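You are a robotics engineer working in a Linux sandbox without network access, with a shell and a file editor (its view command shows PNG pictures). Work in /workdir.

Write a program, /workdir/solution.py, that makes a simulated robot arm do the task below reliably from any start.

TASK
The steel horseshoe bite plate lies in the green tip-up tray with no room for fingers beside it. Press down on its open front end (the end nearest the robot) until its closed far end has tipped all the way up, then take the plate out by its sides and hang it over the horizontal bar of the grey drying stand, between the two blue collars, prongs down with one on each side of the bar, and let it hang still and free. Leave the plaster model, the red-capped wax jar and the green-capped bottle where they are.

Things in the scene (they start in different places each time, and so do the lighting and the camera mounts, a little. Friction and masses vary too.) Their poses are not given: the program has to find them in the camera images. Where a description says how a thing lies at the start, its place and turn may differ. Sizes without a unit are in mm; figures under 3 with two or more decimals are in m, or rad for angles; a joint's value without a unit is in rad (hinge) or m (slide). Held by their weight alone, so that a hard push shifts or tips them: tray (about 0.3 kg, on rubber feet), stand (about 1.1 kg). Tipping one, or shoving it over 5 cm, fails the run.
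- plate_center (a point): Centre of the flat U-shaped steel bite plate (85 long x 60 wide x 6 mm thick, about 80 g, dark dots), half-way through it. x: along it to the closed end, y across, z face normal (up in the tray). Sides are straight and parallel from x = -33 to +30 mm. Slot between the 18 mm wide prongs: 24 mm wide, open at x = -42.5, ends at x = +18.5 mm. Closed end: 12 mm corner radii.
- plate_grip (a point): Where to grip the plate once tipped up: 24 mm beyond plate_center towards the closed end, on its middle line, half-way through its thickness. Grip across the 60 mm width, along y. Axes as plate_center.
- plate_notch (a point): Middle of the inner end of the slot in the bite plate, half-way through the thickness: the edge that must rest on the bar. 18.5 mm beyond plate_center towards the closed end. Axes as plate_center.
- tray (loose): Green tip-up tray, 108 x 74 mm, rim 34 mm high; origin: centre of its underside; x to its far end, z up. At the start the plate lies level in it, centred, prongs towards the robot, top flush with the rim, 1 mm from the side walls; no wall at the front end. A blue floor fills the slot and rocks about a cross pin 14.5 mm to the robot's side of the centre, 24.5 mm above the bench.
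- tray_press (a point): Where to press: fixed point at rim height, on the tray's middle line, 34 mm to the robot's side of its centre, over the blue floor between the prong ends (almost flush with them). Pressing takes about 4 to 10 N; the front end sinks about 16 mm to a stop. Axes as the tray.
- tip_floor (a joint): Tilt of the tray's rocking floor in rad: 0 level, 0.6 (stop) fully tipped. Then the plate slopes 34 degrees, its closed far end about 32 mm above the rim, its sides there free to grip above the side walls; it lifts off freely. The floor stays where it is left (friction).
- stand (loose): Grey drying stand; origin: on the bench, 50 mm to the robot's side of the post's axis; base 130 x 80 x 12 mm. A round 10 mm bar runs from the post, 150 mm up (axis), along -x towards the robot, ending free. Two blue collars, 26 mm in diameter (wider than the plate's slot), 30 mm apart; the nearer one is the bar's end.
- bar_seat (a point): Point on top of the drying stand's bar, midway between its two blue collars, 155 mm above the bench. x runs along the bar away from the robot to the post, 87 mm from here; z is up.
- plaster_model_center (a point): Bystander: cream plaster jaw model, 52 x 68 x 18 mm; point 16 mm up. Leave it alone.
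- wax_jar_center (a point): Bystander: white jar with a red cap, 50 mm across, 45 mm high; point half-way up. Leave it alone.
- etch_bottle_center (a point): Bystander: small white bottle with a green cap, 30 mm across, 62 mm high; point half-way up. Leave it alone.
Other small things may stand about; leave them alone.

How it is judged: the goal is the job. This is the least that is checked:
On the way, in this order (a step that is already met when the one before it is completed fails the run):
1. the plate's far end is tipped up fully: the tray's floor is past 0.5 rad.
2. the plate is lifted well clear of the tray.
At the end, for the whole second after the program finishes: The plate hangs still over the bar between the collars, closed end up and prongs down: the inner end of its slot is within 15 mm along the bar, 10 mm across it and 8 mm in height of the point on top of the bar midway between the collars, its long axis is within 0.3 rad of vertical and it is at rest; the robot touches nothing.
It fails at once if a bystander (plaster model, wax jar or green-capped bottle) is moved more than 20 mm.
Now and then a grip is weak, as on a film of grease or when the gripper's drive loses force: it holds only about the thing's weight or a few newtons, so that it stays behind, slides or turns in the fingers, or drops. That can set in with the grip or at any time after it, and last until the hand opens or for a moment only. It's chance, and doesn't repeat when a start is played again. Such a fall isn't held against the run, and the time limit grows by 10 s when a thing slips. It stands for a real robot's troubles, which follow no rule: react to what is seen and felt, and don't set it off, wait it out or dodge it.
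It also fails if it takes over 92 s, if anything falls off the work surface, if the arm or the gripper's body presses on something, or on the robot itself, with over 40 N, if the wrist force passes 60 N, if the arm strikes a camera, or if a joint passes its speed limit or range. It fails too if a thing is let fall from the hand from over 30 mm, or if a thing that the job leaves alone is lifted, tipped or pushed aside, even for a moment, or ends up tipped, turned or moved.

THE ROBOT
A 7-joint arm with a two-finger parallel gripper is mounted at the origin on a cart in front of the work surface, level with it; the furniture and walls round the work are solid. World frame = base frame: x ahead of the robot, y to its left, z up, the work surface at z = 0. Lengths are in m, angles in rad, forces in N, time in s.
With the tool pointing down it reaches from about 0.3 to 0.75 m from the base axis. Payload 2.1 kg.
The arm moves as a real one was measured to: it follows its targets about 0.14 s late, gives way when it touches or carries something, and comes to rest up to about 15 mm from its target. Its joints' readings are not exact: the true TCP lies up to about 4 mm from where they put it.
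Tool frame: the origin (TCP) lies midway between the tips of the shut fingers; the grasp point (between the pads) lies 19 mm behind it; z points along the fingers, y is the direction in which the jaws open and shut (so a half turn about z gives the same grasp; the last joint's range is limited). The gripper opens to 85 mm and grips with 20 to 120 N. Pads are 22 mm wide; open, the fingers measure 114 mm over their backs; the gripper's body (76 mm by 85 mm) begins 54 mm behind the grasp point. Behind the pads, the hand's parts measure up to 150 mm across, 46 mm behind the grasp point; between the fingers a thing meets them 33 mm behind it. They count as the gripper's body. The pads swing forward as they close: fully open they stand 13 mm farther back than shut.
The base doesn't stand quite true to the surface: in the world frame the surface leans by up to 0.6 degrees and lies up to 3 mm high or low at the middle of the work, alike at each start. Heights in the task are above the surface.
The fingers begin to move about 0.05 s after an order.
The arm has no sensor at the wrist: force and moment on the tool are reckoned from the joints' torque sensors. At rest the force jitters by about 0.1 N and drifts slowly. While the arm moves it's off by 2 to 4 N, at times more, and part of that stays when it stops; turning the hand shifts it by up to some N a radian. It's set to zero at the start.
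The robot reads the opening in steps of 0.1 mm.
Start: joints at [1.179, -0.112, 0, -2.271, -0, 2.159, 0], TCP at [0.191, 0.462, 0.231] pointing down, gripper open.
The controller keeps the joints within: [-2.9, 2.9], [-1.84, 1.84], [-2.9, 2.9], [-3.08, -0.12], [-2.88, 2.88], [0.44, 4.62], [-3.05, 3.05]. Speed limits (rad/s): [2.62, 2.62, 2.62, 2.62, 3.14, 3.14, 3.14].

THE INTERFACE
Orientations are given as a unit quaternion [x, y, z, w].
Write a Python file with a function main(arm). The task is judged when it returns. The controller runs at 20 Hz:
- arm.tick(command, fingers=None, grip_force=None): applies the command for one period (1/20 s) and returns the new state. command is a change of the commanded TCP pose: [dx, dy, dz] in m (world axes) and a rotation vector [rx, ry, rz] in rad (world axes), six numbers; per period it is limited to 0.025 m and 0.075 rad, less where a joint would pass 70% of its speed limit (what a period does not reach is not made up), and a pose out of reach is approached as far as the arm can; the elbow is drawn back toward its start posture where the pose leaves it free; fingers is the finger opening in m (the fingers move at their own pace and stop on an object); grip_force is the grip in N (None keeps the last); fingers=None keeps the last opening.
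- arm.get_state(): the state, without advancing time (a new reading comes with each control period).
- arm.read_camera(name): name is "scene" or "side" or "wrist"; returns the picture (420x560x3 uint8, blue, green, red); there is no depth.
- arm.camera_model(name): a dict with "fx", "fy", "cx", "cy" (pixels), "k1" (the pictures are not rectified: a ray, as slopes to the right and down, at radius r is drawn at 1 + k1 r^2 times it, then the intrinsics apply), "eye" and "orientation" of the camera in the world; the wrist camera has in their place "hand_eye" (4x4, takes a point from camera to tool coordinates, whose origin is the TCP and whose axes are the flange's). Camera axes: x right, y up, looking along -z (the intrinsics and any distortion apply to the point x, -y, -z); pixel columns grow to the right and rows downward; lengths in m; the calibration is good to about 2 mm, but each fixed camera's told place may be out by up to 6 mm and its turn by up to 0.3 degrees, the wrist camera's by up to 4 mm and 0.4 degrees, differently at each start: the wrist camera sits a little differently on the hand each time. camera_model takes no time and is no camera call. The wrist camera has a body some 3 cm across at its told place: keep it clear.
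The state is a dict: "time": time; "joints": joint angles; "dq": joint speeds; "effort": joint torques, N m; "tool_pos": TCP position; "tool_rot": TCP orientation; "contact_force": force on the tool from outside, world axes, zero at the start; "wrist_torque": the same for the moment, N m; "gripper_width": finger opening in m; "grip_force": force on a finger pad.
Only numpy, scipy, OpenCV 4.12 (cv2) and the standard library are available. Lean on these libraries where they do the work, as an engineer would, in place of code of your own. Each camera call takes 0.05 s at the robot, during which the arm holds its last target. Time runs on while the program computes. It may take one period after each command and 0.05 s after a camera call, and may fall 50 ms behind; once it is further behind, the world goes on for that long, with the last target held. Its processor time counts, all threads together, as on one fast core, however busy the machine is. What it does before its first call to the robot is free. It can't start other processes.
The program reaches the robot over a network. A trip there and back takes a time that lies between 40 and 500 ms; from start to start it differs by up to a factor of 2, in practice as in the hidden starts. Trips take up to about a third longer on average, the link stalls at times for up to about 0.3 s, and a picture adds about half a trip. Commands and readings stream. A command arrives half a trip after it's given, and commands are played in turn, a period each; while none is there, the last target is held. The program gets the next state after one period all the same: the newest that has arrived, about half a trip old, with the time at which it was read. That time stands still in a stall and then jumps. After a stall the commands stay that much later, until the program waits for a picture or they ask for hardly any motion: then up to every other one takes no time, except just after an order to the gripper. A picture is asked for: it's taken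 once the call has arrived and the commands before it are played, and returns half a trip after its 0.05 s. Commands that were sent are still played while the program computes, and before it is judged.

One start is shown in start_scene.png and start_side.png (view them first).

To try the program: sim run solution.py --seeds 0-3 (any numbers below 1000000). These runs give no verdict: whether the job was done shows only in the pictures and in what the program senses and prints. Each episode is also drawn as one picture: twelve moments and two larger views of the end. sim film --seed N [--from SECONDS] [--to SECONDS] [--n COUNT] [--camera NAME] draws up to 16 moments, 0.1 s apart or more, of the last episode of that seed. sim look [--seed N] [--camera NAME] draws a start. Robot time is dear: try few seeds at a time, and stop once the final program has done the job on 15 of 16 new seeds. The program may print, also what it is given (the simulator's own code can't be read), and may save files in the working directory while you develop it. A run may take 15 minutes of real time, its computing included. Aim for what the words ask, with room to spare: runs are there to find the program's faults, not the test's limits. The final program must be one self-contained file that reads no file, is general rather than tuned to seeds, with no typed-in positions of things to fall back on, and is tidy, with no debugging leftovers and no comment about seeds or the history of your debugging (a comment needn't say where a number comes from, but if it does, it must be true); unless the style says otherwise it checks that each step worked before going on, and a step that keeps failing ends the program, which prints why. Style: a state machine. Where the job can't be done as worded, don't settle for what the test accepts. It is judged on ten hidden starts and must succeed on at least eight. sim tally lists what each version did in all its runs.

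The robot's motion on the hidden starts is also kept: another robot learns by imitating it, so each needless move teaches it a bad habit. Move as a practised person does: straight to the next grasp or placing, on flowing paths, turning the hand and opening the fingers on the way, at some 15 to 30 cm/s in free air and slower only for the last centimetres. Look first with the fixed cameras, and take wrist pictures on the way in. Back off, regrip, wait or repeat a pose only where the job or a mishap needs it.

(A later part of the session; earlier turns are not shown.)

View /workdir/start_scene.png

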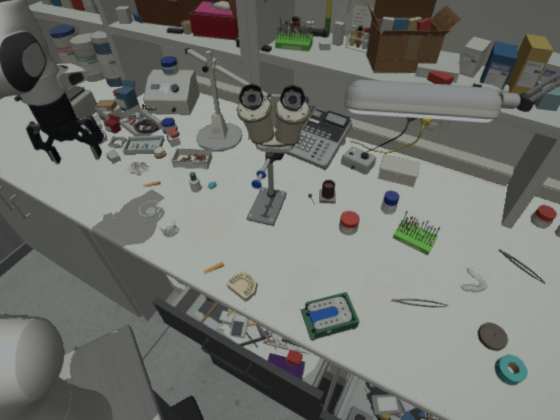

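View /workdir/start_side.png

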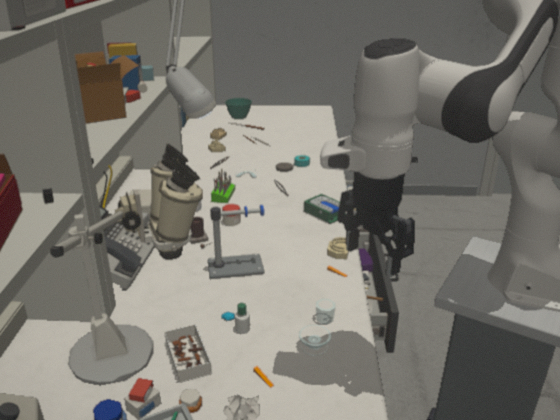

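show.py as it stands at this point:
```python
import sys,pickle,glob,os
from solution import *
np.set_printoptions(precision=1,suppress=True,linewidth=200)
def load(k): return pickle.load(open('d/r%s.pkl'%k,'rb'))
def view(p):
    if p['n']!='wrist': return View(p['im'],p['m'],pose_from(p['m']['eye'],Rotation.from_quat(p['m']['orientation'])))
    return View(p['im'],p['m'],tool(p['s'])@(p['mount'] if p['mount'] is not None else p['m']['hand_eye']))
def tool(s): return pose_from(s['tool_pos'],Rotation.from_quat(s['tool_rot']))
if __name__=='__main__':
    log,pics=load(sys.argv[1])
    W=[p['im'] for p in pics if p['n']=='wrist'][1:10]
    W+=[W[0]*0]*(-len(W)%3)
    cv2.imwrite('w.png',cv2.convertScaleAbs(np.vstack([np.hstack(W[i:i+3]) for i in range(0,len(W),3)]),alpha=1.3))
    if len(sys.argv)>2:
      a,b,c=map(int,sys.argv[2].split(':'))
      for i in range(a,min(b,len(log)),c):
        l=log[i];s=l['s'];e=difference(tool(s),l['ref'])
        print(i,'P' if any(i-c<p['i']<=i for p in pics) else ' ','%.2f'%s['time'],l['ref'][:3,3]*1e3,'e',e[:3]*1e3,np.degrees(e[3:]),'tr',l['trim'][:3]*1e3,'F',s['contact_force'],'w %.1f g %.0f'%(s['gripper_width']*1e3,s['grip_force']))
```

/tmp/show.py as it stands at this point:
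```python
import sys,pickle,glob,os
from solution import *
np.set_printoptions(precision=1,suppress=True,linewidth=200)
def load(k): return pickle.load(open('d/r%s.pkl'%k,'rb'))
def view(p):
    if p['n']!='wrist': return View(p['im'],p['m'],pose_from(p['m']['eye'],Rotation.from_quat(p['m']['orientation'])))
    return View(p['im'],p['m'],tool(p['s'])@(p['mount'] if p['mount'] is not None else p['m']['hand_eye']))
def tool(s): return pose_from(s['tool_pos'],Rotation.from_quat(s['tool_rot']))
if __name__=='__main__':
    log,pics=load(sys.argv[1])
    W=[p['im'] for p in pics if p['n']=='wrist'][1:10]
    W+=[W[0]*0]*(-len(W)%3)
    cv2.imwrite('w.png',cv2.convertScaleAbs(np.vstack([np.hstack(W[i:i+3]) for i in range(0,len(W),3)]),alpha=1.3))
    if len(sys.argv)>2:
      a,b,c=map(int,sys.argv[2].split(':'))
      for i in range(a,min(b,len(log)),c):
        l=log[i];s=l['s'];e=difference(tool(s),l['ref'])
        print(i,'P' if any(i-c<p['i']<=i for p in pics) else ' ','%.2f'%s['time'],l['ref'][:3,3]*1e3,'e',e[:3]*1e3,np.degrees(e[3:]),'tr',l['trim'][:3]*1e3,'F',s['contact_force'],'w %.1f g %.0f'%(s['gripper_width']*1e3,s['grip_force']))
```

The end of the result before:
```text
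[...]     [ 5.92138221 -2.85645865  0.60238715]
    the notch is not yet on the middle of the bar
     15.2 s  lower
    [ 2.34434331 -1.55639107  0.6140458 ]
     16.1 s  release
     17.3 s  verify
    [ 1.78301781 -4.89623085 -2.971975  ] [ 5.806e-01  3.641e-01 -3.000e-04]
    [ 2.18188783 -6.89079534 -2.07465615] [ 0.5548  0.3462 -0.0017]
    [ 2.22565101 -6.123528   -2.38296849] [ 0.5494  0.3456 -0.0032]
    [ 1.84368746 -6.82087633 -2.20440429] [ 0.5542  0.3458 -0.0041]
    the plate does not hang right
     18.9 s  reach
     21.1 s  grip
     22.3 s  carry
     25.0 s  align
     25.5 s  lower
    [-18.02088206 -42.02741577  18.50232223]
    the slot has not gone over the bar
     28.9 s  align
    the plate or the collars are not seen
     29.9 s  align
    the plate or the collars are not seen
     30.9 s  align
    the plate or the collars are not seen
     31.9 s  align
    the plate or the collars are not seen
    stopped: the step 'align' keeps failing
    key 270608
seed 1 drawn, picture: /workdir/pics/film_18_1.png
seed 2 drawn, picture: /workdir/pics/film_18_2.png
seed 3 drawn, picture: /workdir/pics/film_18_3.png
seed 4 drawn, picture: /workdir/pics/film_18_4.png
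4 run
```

```bash
cd /workdir; python3 show.py 270608 95:330:2
```

View /workdir/w.png

View /workdir/pics/film_18_4.png

```text
95   5.96 [597.9  10.3  28.6] e [-0.4 -0.2 11.5] [0.1 0.  0.1] tr [-0.1 -0.3  0.3] F [1.9 4.8 0.9] w 0.0 g 0
97   6.07 [597.9  10.3  24.6] e [-0.5 -0.1 11.4] [0.1 0.1 0.1] tr [-0.1 -0.3  0.3] F [1.3 5.2 5.3] w -0.0 g 3
99   6.16 [597.9  10.3  20.6] e [-0.8 -0.  14.7] [0.1 0.1 0.1] tr [-0.1 -0.3  0.3] F [1.5 4.8 5.8] w -0.0 g 3
101   6.27 [597.9  10.3  16.6] e [-0.8  0.  18.4] [0.2 0.1 0.1] tr [-0.1 -0.3  0.3] F [1.4 4.7 6.2] w -0.0 g 3
103   6.37 [597.9  10.3  12.6] e [-1.   0.1 21.3] [0.2 0.2 0.1] tr [-0.1 -0.3  0.3] F [0.4 3.7 7.5] w 0.0 g 3
105   6.46 [597.9  10.3   8.6] e [-1.4  0.2 23. ] [0.2 0.2 0.1] tr [-0.1 -0.3  0.3] F [0.4 4.3 7.3] w -0.0 g 3
107   6.56 [597.9  10.3   4.6] e [-1.6  0.3 23.2] [0.2 0.3 0.1] tr [-0.1 -0.3  0.3] F [0.2 4.4 8.1] w 0.0 g 3
109   6.66 [597.9  10.3   0.6] e [-1.2  0.2 22.7] [0.2 0.2 0.1] tr [-0.1 -0.3  0.3] F [1.3 3.  8.3] w 0.0 g 3
111   6.76 [597.9  10.3  -3.4] e [-0.6  0.1 24.6] [0.2 0.  0. ] tr [-0.1 -0.3  0.3] F [-2.5  3.2 15.2] w 0.0 g 7
113   6.87 [597.9  10.3  -7.4] e [-0.7  0.1 28.5] [0.2 0.1 0. ] tr [-0.1 -0.3  0.3] F [-0.8  2.9 17.6] w 0.0 g 8
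115   6.97 [597.9  10.3 -10.2] e [-0.8  0.1 31.2] [0.2 0.1 0. ] tr [-0.1 -0.3  0.3] F [-0.3  2.7 19.6] w 0.0 g 9
117   7.07 [597.9  10.3 -11. ] e [-0.8  0.1 32. ] [0.3 0.1 0. ] tr [-0.1 -0.3  0.3] F [-0.6  2.7 20.7] w 0.0 g 9
119   7.16 [597.9  10.3  -9.3] e [-0.8  0.1 30.2] [0.3 0.1 0. ] tr [-0.1 -0.3  0.3] F [-1.   2.7 21. ] w 0.0 g 10
121   7.27 [597.9  10.3  -2.3] e [-0.7  0.1 23.2] [0.3 0.1 0. ] tr [-0.1 -0.3  0.3] F [-1.3  2.7 21.4] w 0.0 g 10
123   7.36 [598.   10.3  11.3] e [-0.8  0.1  9.7] [0.3 0.1 0. ] tr [-0.1 -0.3  0.3] F [-1.2  2.8 19.3] w 0.0 g 9
125   7.46 [598.5  10.1  28.7] e [-1.2  0.3 -7.2] [0.3 0.1 0. ] tr [-0.1 -0.3  0.3] F [0.8 2.9 9.5] w 0.0 g 4
127   7.56 [600.3   9.4  46.6] e [ -3.1   0.9 -24.5] [0.3 0.1 0. ] tr [-0.1 -0.3  0.3] F [3.8 3.3 0.4] w 0.0 g 0
129   7.67 [606.7   7.1  63.1] e [ -8.6   3.2 -37.4] [ 0.2 -0.1  0.1] tr [-0.1 -0.3  0.3] F [ 3.7  3.2 -2.3] w 0.0 g 0
131   7.76 [620.9   2.1  71.9] e [-22.3   8.1 -37.6] [ 0.2 -0.   0.1] tr [-0.1 -0.3  0.3] F [ 4.3  4.8 -2.4] w 0.0 g 0
133   7.87 [635.3  -3.1  73.5] e [-31.5  12.  -22.4] [ 0.2 -0.1  0.1] tr [-0.1 -0.3  0.3] F [ 3.6  6.4 -0.6] w 4.8 g 0
135   7.96 [645.5  -6.7  73.3] e [-30.9  12.5  -7.4] [ 0.1 -0.3  0.2] tr [-0.1 -0.3  0.3] F [2.  6.8 0.7] w 18.3 g 0
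137   8.07 [652.1  -9.   72.8] e [-22.3   9.4   3.9] [ 0.1 -0.2  0.2] tr [-0.1 -0.3  0.3] F [3.4 5.7 0.7] w 34.5 g 0
139   8.16 [655.6 -10.3  72.4] e [-15.    6.6   6.6] [ 0.1 -0.1  0.1] tr [-0.1 -0.3  0.3] F [ 3.8  5.4 -0. ] w 48.1 g 0
141   8.27 [656.6 -10.7  72.3] e [-7.1  3.2  4.7] [ 0.1 -0.   0. ] tr [-0.1 -0.3  0.3] F [4.  6.3 0.8] w 64.1 g 0
143   8.37 [656.6 -10.7  72.3] e [-2.2  1.   1.6] [ 0.1  0.1 -0. ] tr [-0.2 -0.4  0. ] F [3.3 6.1 0.4] w 77.9 g 0
145   8.47 [656.6 -10.7  72.3] e [-0.1  0.1 -0.5] [ 0.1  0.1 -0.1] tr [-0.2 -0.4 -0.1] F [2.9 6.2 0.2] w 85.0 g 0
147 P 8.85 [656.1 -10.6  70.6] e [0.6 0.  0.6] [ 0.   0.1 -0. ] tr [-0.2 -0.4  0. ] F [3.1 5.5 0.2] w 85.0 g 0
149   8.95 [654.5 -10.4  64.5] e [ 2.3 -0.2  6.7] [0.  0.1 0. ] tr [-0.2 -0.4  0.1] F [3.2 5.3 0.4] w 85.0 g 0
151   9.05 [652.2  -9.9  55.3] e [ 4.5 -0.8 15.8] [0.  0.1 0.1] tr [-0.2 -0.4  0.2] F [3.2 5.2 0.5] w 75.3 g 0
153   9.15 [650.4  -9.3  46.9] e [ 5.3 -1.1 21.4] [0.1 0.1 0.1] tr [-0.2 -0.4  0.2] F [3.9 5.9 2.3] w 74.0 g 0
155   9.26 [649.2  -8.9  41. ] e [ 4.3 -0.7 19.4] [0.2 0.1 0.1] tr [-0.2 -0.4  0.2] F [2.8 5.  1.5] w 74.0 g 0
157   9.35 [648.7  -8.7  38.3] e [ 3.1  0.  13.7] [0.3 0.  0. ] tr [-0.3 -0.4  0.2] F [2.  4.2 1.2] w 74.0 g 0
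159   9.45 [648.6  -8.7  37.8] e [1.6 0.4 6.1] [ 0.3 -0.  -0. ] tr [-0.3 -0.5  0.1] F [2.4 4.1 2.3] w 74.0 g 0
161   9.55 [648.6  -8.7  37.8] e [ 0.6 -0.1  1.1] [ 0.2 -0.1 -0. ] tr [-0.3 -0.6  0.1] F [2.7 4.3 1.9] w 74.0 g 0
163   9.66 [648.6  -8.7  37.8] e [ 0.4 -0.5 -0.5] [ 0.1 -0.1  0. ] tr [-0.3 -0.6  0.1] F [3.7 3.6 2. ] w 74.0 g 0
165   9.75 [648.6  -8.7  37.8] e [ 0.4 -0.7 -0.5] [ 0.1 -0.   0.1] tr [-0.3 -0.6  0.1] F [3.4 3.4 1.7] w 74.0 g 0
167   9.85 [648.6  -8.7  37.8] e [ 0.4 -0.6 -0.5] [ 0.  -0.   0.1] tr [-0.3 -0.6  0.1] F [3.7 3.3 1.7] w 70.5 g 0
169   9.95 [648.6  -8.7  37.8] e [ 0.8 -0.6 -0.2] [-0.  -0.1  0.1] tr [-0.3 -0.6  0.1] F [2.5 3.4 4.1] w 58.1 g 74
171   10.05 [648.6  -8.7  39.6] e [ 0.8 -0.3 -1.8] [ 0.  -0.1  0.1] tr [-0.4 -0.5  0.2] F [3.  3.4 2.6] w 58.1 g 74
173   10.15 [648.6  -8.7  46.6] e [ 0.8 -0.4 -8.8] [ 0.  -0.1  0.1] tr [-0.5 -0.5  0.2] F [3.2 3.4 2.8] w 58.1 g 74
175   10.25 [648.5  -8.5  60.6] e [  0.9  -0.5 -22.7] [ 0.  -0.1  0.1] tr [-0.6 -0.5  0.2] F [2.5 3.5 1.4] w 58.1 g 74
177   10.35 [648.   -7.6  81.5] e [  1.6  -1.3 -41.4] [ 0.1 -0.1  0.1] tr [-0.6 -0.5  0.2] F [ 2.9  3.5 -1.1] w 58.0 g 75
179   10.45 [646.5  -4.6 106.5] e [  3.   -4.1 -57.9] [-0.1  1.1 -0.9] tr [-0.6 -0.5  0.2] F [ 1.8  3.8 -1.4] w 58.0 g 75
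181   10.55 [643.6   1.  129.1] e [  5.2  -8.9 -63.7] [-0.3  3.7 -3.1] tr [-0.6 -0.5  0.2] F [ 2.6  4.8 -2.3] w 58.0 g 75
183   10.65 [639.8   8.4 148. ] e [  8.6 -14.2 -57.1] [-0.6  6.7 -5.5] tr [-0.6 -0.5  0.2] F [ 3.6  3.2 -2.3] w 58.0 g 75
185   10.76 [635.2  17.4 163.9] e [ 12.9 -17.7 -42.1] [-0.8  8.4 -6.8] tr [-0.6 -0.5  0.2] F [ 1.3  3.9 -1.2] w 58.0 g 75
187   10.86 [630.   27.6 177.6] e [ 15.9 -20.2 -31.2] [-0.7  9.1 -7.2] tr [-0.6 -0.5  0.2] F [2.8 4.6 0.7] w 58.0 g 75
189   10.96 [624.1  38.9 189.5] e [ 17.5 -22.9 -24.2] [-0.9  9.3 -7.3] tr [-0.6 -0.5  0.2] F [ 3.8  4.7 -0.5] w 58.0 g 75
191   11.05 [617.8  51.2 200. ] e [ 18.4 -27.1 -21.6] [-1.3  9.7 -7.4] tr [-0.6 -0.5  0.2] F [3.1 3.6 0.2] w 58.0 g 75
193   11.16 [611.   64.5 209.3] e [ 17.7 -29.5 -18.9] [-1.8  9.3 -6.9] tr [-0.6 -0.5  0.2] F [ 2.1  4.5 -0.5] w 58.0 g 75
195   11.26 [603.8  78.6 217.6] e [ 17.8 -29.2 -17.7] [-1.2  9.3 -6.8] tr [-0.6 -0.5  0.2] F [ 0.6  5.  -1.1] w 58.0 g 75
197   11.35 [596.1  93.6 224.8] e [ 18.7 -30.6 -17.1] [-0.7  9.6 -6.9] tr [-0.6 -0.5  0.2] F [ 1.   3.4 -0.2] w 58.0 g 75
199   11.46 [588.  109.4 231.2] e [ 18.7 -31.8 -14.9] [-0.4  9.1 -6.5] tr [-0.6 -0.5  0.2] F [ 1.8  2.9 -0.5] w 58.0 g 75
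201   11.55 [579.5 126.1 236.7] e [ 20.1 -35.6 -13.8] [-0.4  9.2 -6.6] tr [-0.6 -0.5  0.2] F [ 1.5  2.6 -2.6] w 58.0 g 75
203   11.65 [570.5 143.6 241.3] e [ 20.8 -37.8 -11.9] [-0.5  8.9 -6.3] tr [-0.6 -0.5  0.2] F [ 3.   3.7 -2.8] w 58.0 g 75
205   11.75 [561. 162. 245.] e [ 21.6 -39.8 -10. ] [-0.5  8.5 -6.1] tr [-0.6 -0.5  0.2] F [ 2.7  2.4 -1.6] w 58.0 g 75
207   11.85 [551.1 181.4 247.7] e [ 22.3 -41.5  -8. ] [-0.6  8.  -5.7] tr [-0.6 -0.5  0.2] F [ 1.9  1.8 -1.5] w 58.0 g 75
209   11.96 [540.6 201.8 249.3] e [ 22.  -41.6  -5.4] [-0.7  7.1 -5.1] tr [-0.6 -0.5  0.2] F [ 0.6  2.7 -2.5] w 58.0 g 75
211   12.06 [530.4 221.8 249.4] e [ 21.9 -42.7  -2.5] [-0.7  6.1 -4.4] tr [-0.6 -0.5  0.2] F [ 1.7  2.  -2.6] w 58.0 g 75
213   12.15 [521.3 239.4 248. ] e [ 21.  -43.1   0.8] [-0.7  4.7 -3.4] tr [-0.6 -0.5  0.2] F [ 1.5  3.5 -2.5] w 58.0 g 75
215   12.25 [514.4 252.9 245.8] e [ 17.1 -38.1   4.1] [-0.5  2.6 -2. ] tr [-0.6 -0.5  0.2] F [ 1.1  3.1 -2.9] w 58.0 g 75
217   12.36 [509.9 261.8 243.4] e [  9.  -29.7   5.5] [-0.2  0.7 -0.6] tr [-0.6 -0.5  0.2] F [ 1.3  3.6 -0.9] w 58.0 g 75
219   12.46 [507.  267.3 241.3] e [  0.1 -22.7   5.3] [-0.  -0.   0.2] tr [-0.5 -0.5  0.2] F [ 1.2  2.6 -4.2] w 58.0 g 75
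221   12.56 [505.6 270.1 239.9] e [ -5.6 -15.3   5.6] [ 0.5 -0.   0.2] tr [-0.3 -0.4  0.2] F [ 0.5  2.6 -3.1] w 58.0 g 75
223   12.65 [505.2 270.8 239.6] e [-7.6 -9.3  4.3] [ 0.7  0.2 -0. ] tr [0.4 0.  0. ] F [ 0.8  3.7 -1.8] w 58.0 g 75
225   12.75 [505.2 270.8 239.6] e [-7.1 -4.9  2.2] [0.6 0.2 0. ] tr [ 1.3  0.5 -0.2] F [ 0.2  2.3 -2.2] w 58.0 g 75
227   12.86 [505.2 270.8 239.6] e [-3.7 -2.6  1.4] [0.3 0.1 0.1] tr [ 2.1  0.8 -0.3] F [ 0.6  1.6 -2.6] w 58.0 g 75
229 P 13.31 [505.2 270.7 239.2] e [ 1.   0.4 -0.4] [-0.1  0.   0.1] tr [ 2.3  0.9 -0.3] F [ 0.3  2.8 -1.3] w 58.0 g 75
231   13.41 [505.2 269.8 235.3] e [1.1 1.3 3.5] [-0.1  0.   0.1] tr [ 2.2  0.9 -0.3] F [ 0.3  2.9 -1.3] w 58.0 g 75
233   13.50 [505.2 268.  226.3] e [ 1.1  3.1 12.5] [-0.3 -0.2 -0. ] tr [ 2.1  0.8 -0.2] F [ 0.   2.8 -1.3] w 58.0 g 75
235   13.61 [505.2 267.3 214.6] e [ 0.6  2.8 21.6] [-0.4 -0.1 -0.3] tr [ 2.   0.8 -0.2] F [ 1.4  3.6 -0.6] w 58.0 g 75
237   13.71 [505.2 267.2 202.6] e [-0.   0.8 27.9] [-0.7 -0.  -0.3] tr [ 2.   0.8 -0.2] F [ 0.9  3.9 -2. ] w 58.0 g 75
239   13.80 [505.2 267.2 190.6] e [ 0.5  0.4 34.1] [-1.   0.  -0.2] tr [ 2.   0.8 -0.2] F [ 1.6  3.1 -2.6] w 58.0 g 75
241   13.90 [505.2 267.2 178.6] e [ 1.6  1.9 39.9] [-1.1  0.1 -0. ] tr [ 2.   0.8 -0.2] F [ 1.4  3.5 -2.2] w 58.0 g 75
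243   14.01 [505.2 267.2 167. ] e [ 2.9  3.3 45.1] [-1.1  0.1  0.1] tr [ 2.   0.8 -0.3] F [ 2.5  3.2 -1.5] w 58.0 g 75
245   14.11 [505.2 267.2 157.5] e [ 3.8  4.1 48.8] [-1.1  0.1  0.2] tr [ 2.   0.8 -0.3] F [ 1.7  2.3 -1.5] w 58.0 g 75
247   14.20 [505.2 267.2 151.2] e [ 4.3  4.5 49.7] [-1.   0.1  0.3] tr [ 1.9  0.7 -0.6] F [ 1.7  2.7 -1.9] w 58.0 g 75
249   14.30 [505.2 267.2 148.2] e [ 5.   4.1 46.6] [-0.8  0.   0.3] tr [ 1.8  0.5 -1.4] F [ 1.   3.2 -2.8] w 58.0 g 75
251   14.40 [505.2 267.2 147.6] e [ 6.3  2.7 40.6] [-0.6 -0.1  0.2] tr [ 1.4  0.3 -3.5] F [ 1.3  3.6 -2.6] w 58.0 g 75
253   14.51 [505.2 267.2 147.6] e [ 7.4  0.6 32.8] [-0.3 -0.2  0.1] tr [ 1.4  0.3 -3.5] F [ 1.8  3.8 -1.9] w 58.0 g 75
255   14.61 [505.2 267.2 147.6] e [ 7.1 -0.5 24.6] [-0.  -0.4 -0. ] tr [ 1.4  0.3 -3.5] F [ 1.9  2.  -1.1] w 58.0 g 75
257   14.70 [505.2 267.2 147.6] e [ 6.5 -0.5 16.2] [ 0.3 -0.4 -0.2] tr [ 1.4  0.3 -3.5] F [ 1.   2.9 -1.5] w 58.0 g 75
259   14.81 [505.2 267.2 147.6] e [ 6.  -0.9  5.3] [ 0.2 -0.3 -0.3] tr [ 1.4  0.3 -3.5] F [ 1.4  1.1 -1.8] w 58.0 g 75
261   14.91 [505.2 267.2 147.6] e [7.3 1.2 3.5] [ 0.4 -0.5 -0. ] tr [ 1.4  0.3 -3.5] F [1.5 1.7 0.4] w 58.0 g 75
263 P 15.35 [505.2 267.3 149.3] e [6.5 1.1 1.8] [ 0.2 -0.6  0.1] tr [ 0.6  0.1 -3.9] F [ 2.   1.3 -0.1] w 58.0 g 75
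265   15.46 [505.2 267.4 154.7] e [ 6.5  0.9 -3.7] [ 0.2 -0.6  0.1] tr [-0.1  0.  -4.2] F [1.8 1.5 0.1] w 58.0 g 75
267   15.56 [505.2 267.6 153.1] e [ 6.5  0.9 -2. ] [ 0.2 -0.6  0.1] tr [-0.8 -0.1 -4.3] F [ 1.9  1.  -1.2] w 58.0 g 75
269   15.66 [505.2 267.6 149.7] e [5.4 0.3 1.8] [-0.  -0.5  0. ] tr [-1.5 -0.2 -4.2] F [ 1.9  1.3 -2.5] w 58.0 g 75
271   15.76 [505.2 267.6 148.8] e [ 3.  -0.3  1.8] [-0.3 -0.2 -0.1] tr [-2.1 -0.2 -4.2] F [2.  1.3 7.5] w 58.0 g 76
273 P 16.20 [505.2 267.6 148.8] e [ 3.2 -0.   2.1] [ 0.  -0.5 -0.1] tr [-2.1 -0.2 -4.2] F [1.2 1.9 0.7] w 58.0 g 75
275   16.29 [505.2 267.6 148.8] e [ 3.2 -0.   2.1] [ 0.  -0.5 -0.1] tr [-2.1 -0.2 -4.2] F [1.1 1.7 0.8] w 58.0 g 75
277   16.40 [505.2 267.6 148.8] e [ 2.9 -0.1  1.8] [ 0.  -0.5 -0.1] tr [-2.1 -0.2 -4.2] F [ 1.1  2.2 -0.4] w 62.8 g 0
279   16.50 [505.  267.4 149.1] e [ 1.7 -0.4  0.1] [-0.1 -0.4 -0.1] tr [-2.1 -0.2 -4.2] F [ 1.4  2.7 -0.1] w 76.6 g 0
281   16.59 [502.7 265.9 152. ] e [ 2.9  0.8 -3.8] [-0.1 -0.3 -0. ] tr [-2.1 -0.2 -4.2] F [ 2.   3.3 -0.8] w 84.8 g 0
283   16.69 [496.7 262.  159.6] e [  8.5   4.5 -11.7] [-0.2 -0.3  0. ] tr [-2.1 -0.2 -4.2] F [ 1.9  3.4 -0.5] w 85.0 g 0
285   16.79 [487.6 256.1 170.9] e [ 17.3   9.8 -22.7] [-0.2 -0.3 -0. ] tr [-2.1 -0.2 -4.2] F [ 2.5  3.1 -1.7] w 85.0 g 0
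287   16.89 [479.2 250.5 181.6] e [ 22.4  12.6 -29.7] [-0.5 -0.2 -0.1] tr [-2.1 -0.2 -4.2] F [ 0.8  2.7 -3.2] w 85.0 g 0
289   17.00 [473.5 246.8 188.7] e [ 20.2  10.9 -26.9] [-0.7 -0.1 -0.3] tr [-2.1 -0.2 -4.2] F [-0.2  2.4 -1.9] w 85.0 g 0
291   17.10 [469.8 244.5 193.2] e [ 14.3   8.8 -19.4] [-0.6  0.  -0.3] tr [-2.1 -0.2 -4.2] F [ 0.4  3.1 -1. ] w 85.0 g 0
293   17.20 [468.1 243.3 195.5] e [  8.2   6.6 -11.3] [-0.2  0.  -0.3] tr [-2.1 -0.2 -4.2] F [ 0.6  1.2 -1. ] w 85.0 g 0
295   17.30 [467.7 243.1 195.9] e [ 3.2  4.1 -4.8] [ 0.2 -0.  -0.4] tr [-2.1 -0.2 -4.2] F [ 0.2  2.3 -1.7] w 85.0 g 0
297   17.39 [467.7 243.1 195.9] e [ 0.5  2.1 -1.4] [ 0.1 -0.3 -0.1] tr [-2.  -0.4 -4.2] F [ 1.6  3.  -1.4] w 85.0 g 0
299 P 17.79 [467.7 243.1 195.9] e [-1.7  0.2 -1.4] [-0.  -0.1 -0.1] tr [-1.9 -0.5 -4.2] F [ 2.9  3.7 -1.9] w 85.0 g 0
301 P 18.19 [467.7 243.1 195.9] e [-0.7 -0.6 -1.1] [ 0.  -0.2 -0.2] tr [-1.8 -0.4 -4. ] F [ 2.7  3.  -1.6] w 85.0 g 0
303 P 18.59 [467.7 243.1 195.9] e [-0.8 -0.  -0.8] [-0.1 -0.1 -0.1] tr [-1.7 -0.4 -3.9] F [ 2.5  2.3 -1.9] w 85.0 g 0
305 P 18.98 [468.8 243.  195.1] e [-1.7 -0.2 -0.1] [-0.3 -0.3 -0.1] tr [-1.6 -0.4 -3.8] F [ 2.   2.1 -1.5] w 85.0 g 0
307   19.08 [470.8 242.7 194.6] e [-3.6 -0.1  0.4] [-1.6 -1.1 -0.1] tr [-1.5 -0.3 -3.7] F [ 1.9  2.1 -1.6] w 85.0 g 0
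309   19.18 [473.2 242.4 195.1] e [-5.4  0.   0. ] [-4.2 -2.8 -0.1] tr [-1.5 -0.3 -3.7] F [ 1.6  3.2 -1.9] w 85.0 g 0
311   19.28 [475.9 242.1 196.7] e [-4.4 -1.2 -1.3] [-7.5 -5.1 -0.2] tr [-1.5 -0.3 -3.7] F [ 1.3  2.6 -2.1] w 85.0 g 0
313   19.38 [478.9 241.8 198.8] e [-4.8 -1.4 -4.1] [-11.6  -7.6  -0.4] tr [-1.5 -0.3 -3.7] F [ 1.1  1.9 -0.9] w 85.0 g 0
315   19.48 [481.8 241.4 200.7] e [-7.5 -0.  -7.2] [-15.5  -9.9  -0.5] tr [-1.5 -0.3 -3.7] F [ 1.2  2.9 -0.5] w 85.0 g 0
317   19.58 [484.8 241.1 201.8] e [-11.1   1.4  -8.4] [-19.2 -12.2  -0.5] tr [-1.5 -0.3 -3.7] F [ 1.2  4.1 -1.2] w 85.0 g 0
319   19.68 [487.8 240.7 201. ] e [-14.5   2.3  -6.8] [-22.  -14.   -0.5] tr [-1.5 -0.3 -3.7] F [ 1.1  3.8 -1.1] w 85.0 g 0
321   19.77 [491.6 240.3 194.9] e [-18.1   2.9   0.5] [-23.2 -14.9  -0.5] tr [-1.5 -0.3 -3.7] F [ 0.   3.8 -1.1] w 85.0 g 0
323   19.88 [494.5 239.9 183. ] e [-20.3   3.5  13.6] [-20.7 -13.5  -0.6] tr [-1.5 -0.3 -3.7] F [-0.5  3.8 -0.1] w 85.0 g 0
325   19.98 [495.6 239.8 175.2] e [-20.3   4.2  21.8] [-17.7 -11.8  -0.6] tr [-1.3 -0.3 -3.6] F [ 0.1  4.3 -1.4] w 85.0 g 0
327   20.08 [496.1 239.8 170.6] e [-19.5   6.7  26.7] [-13.5  -9.6  -0.3] tr [-1.  -0.4 -3.5] F [-0.1  2.7 -1. ] w 85.0 g 0
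329   20.18 [496.2 239.7 168.9] e [-17.1   9.6  28.4] [-8.1 -7.1  0.1] tr [-0.3 -0.7 -3.9] F [0.  4.2 0. ] w 85.0 g 0
```

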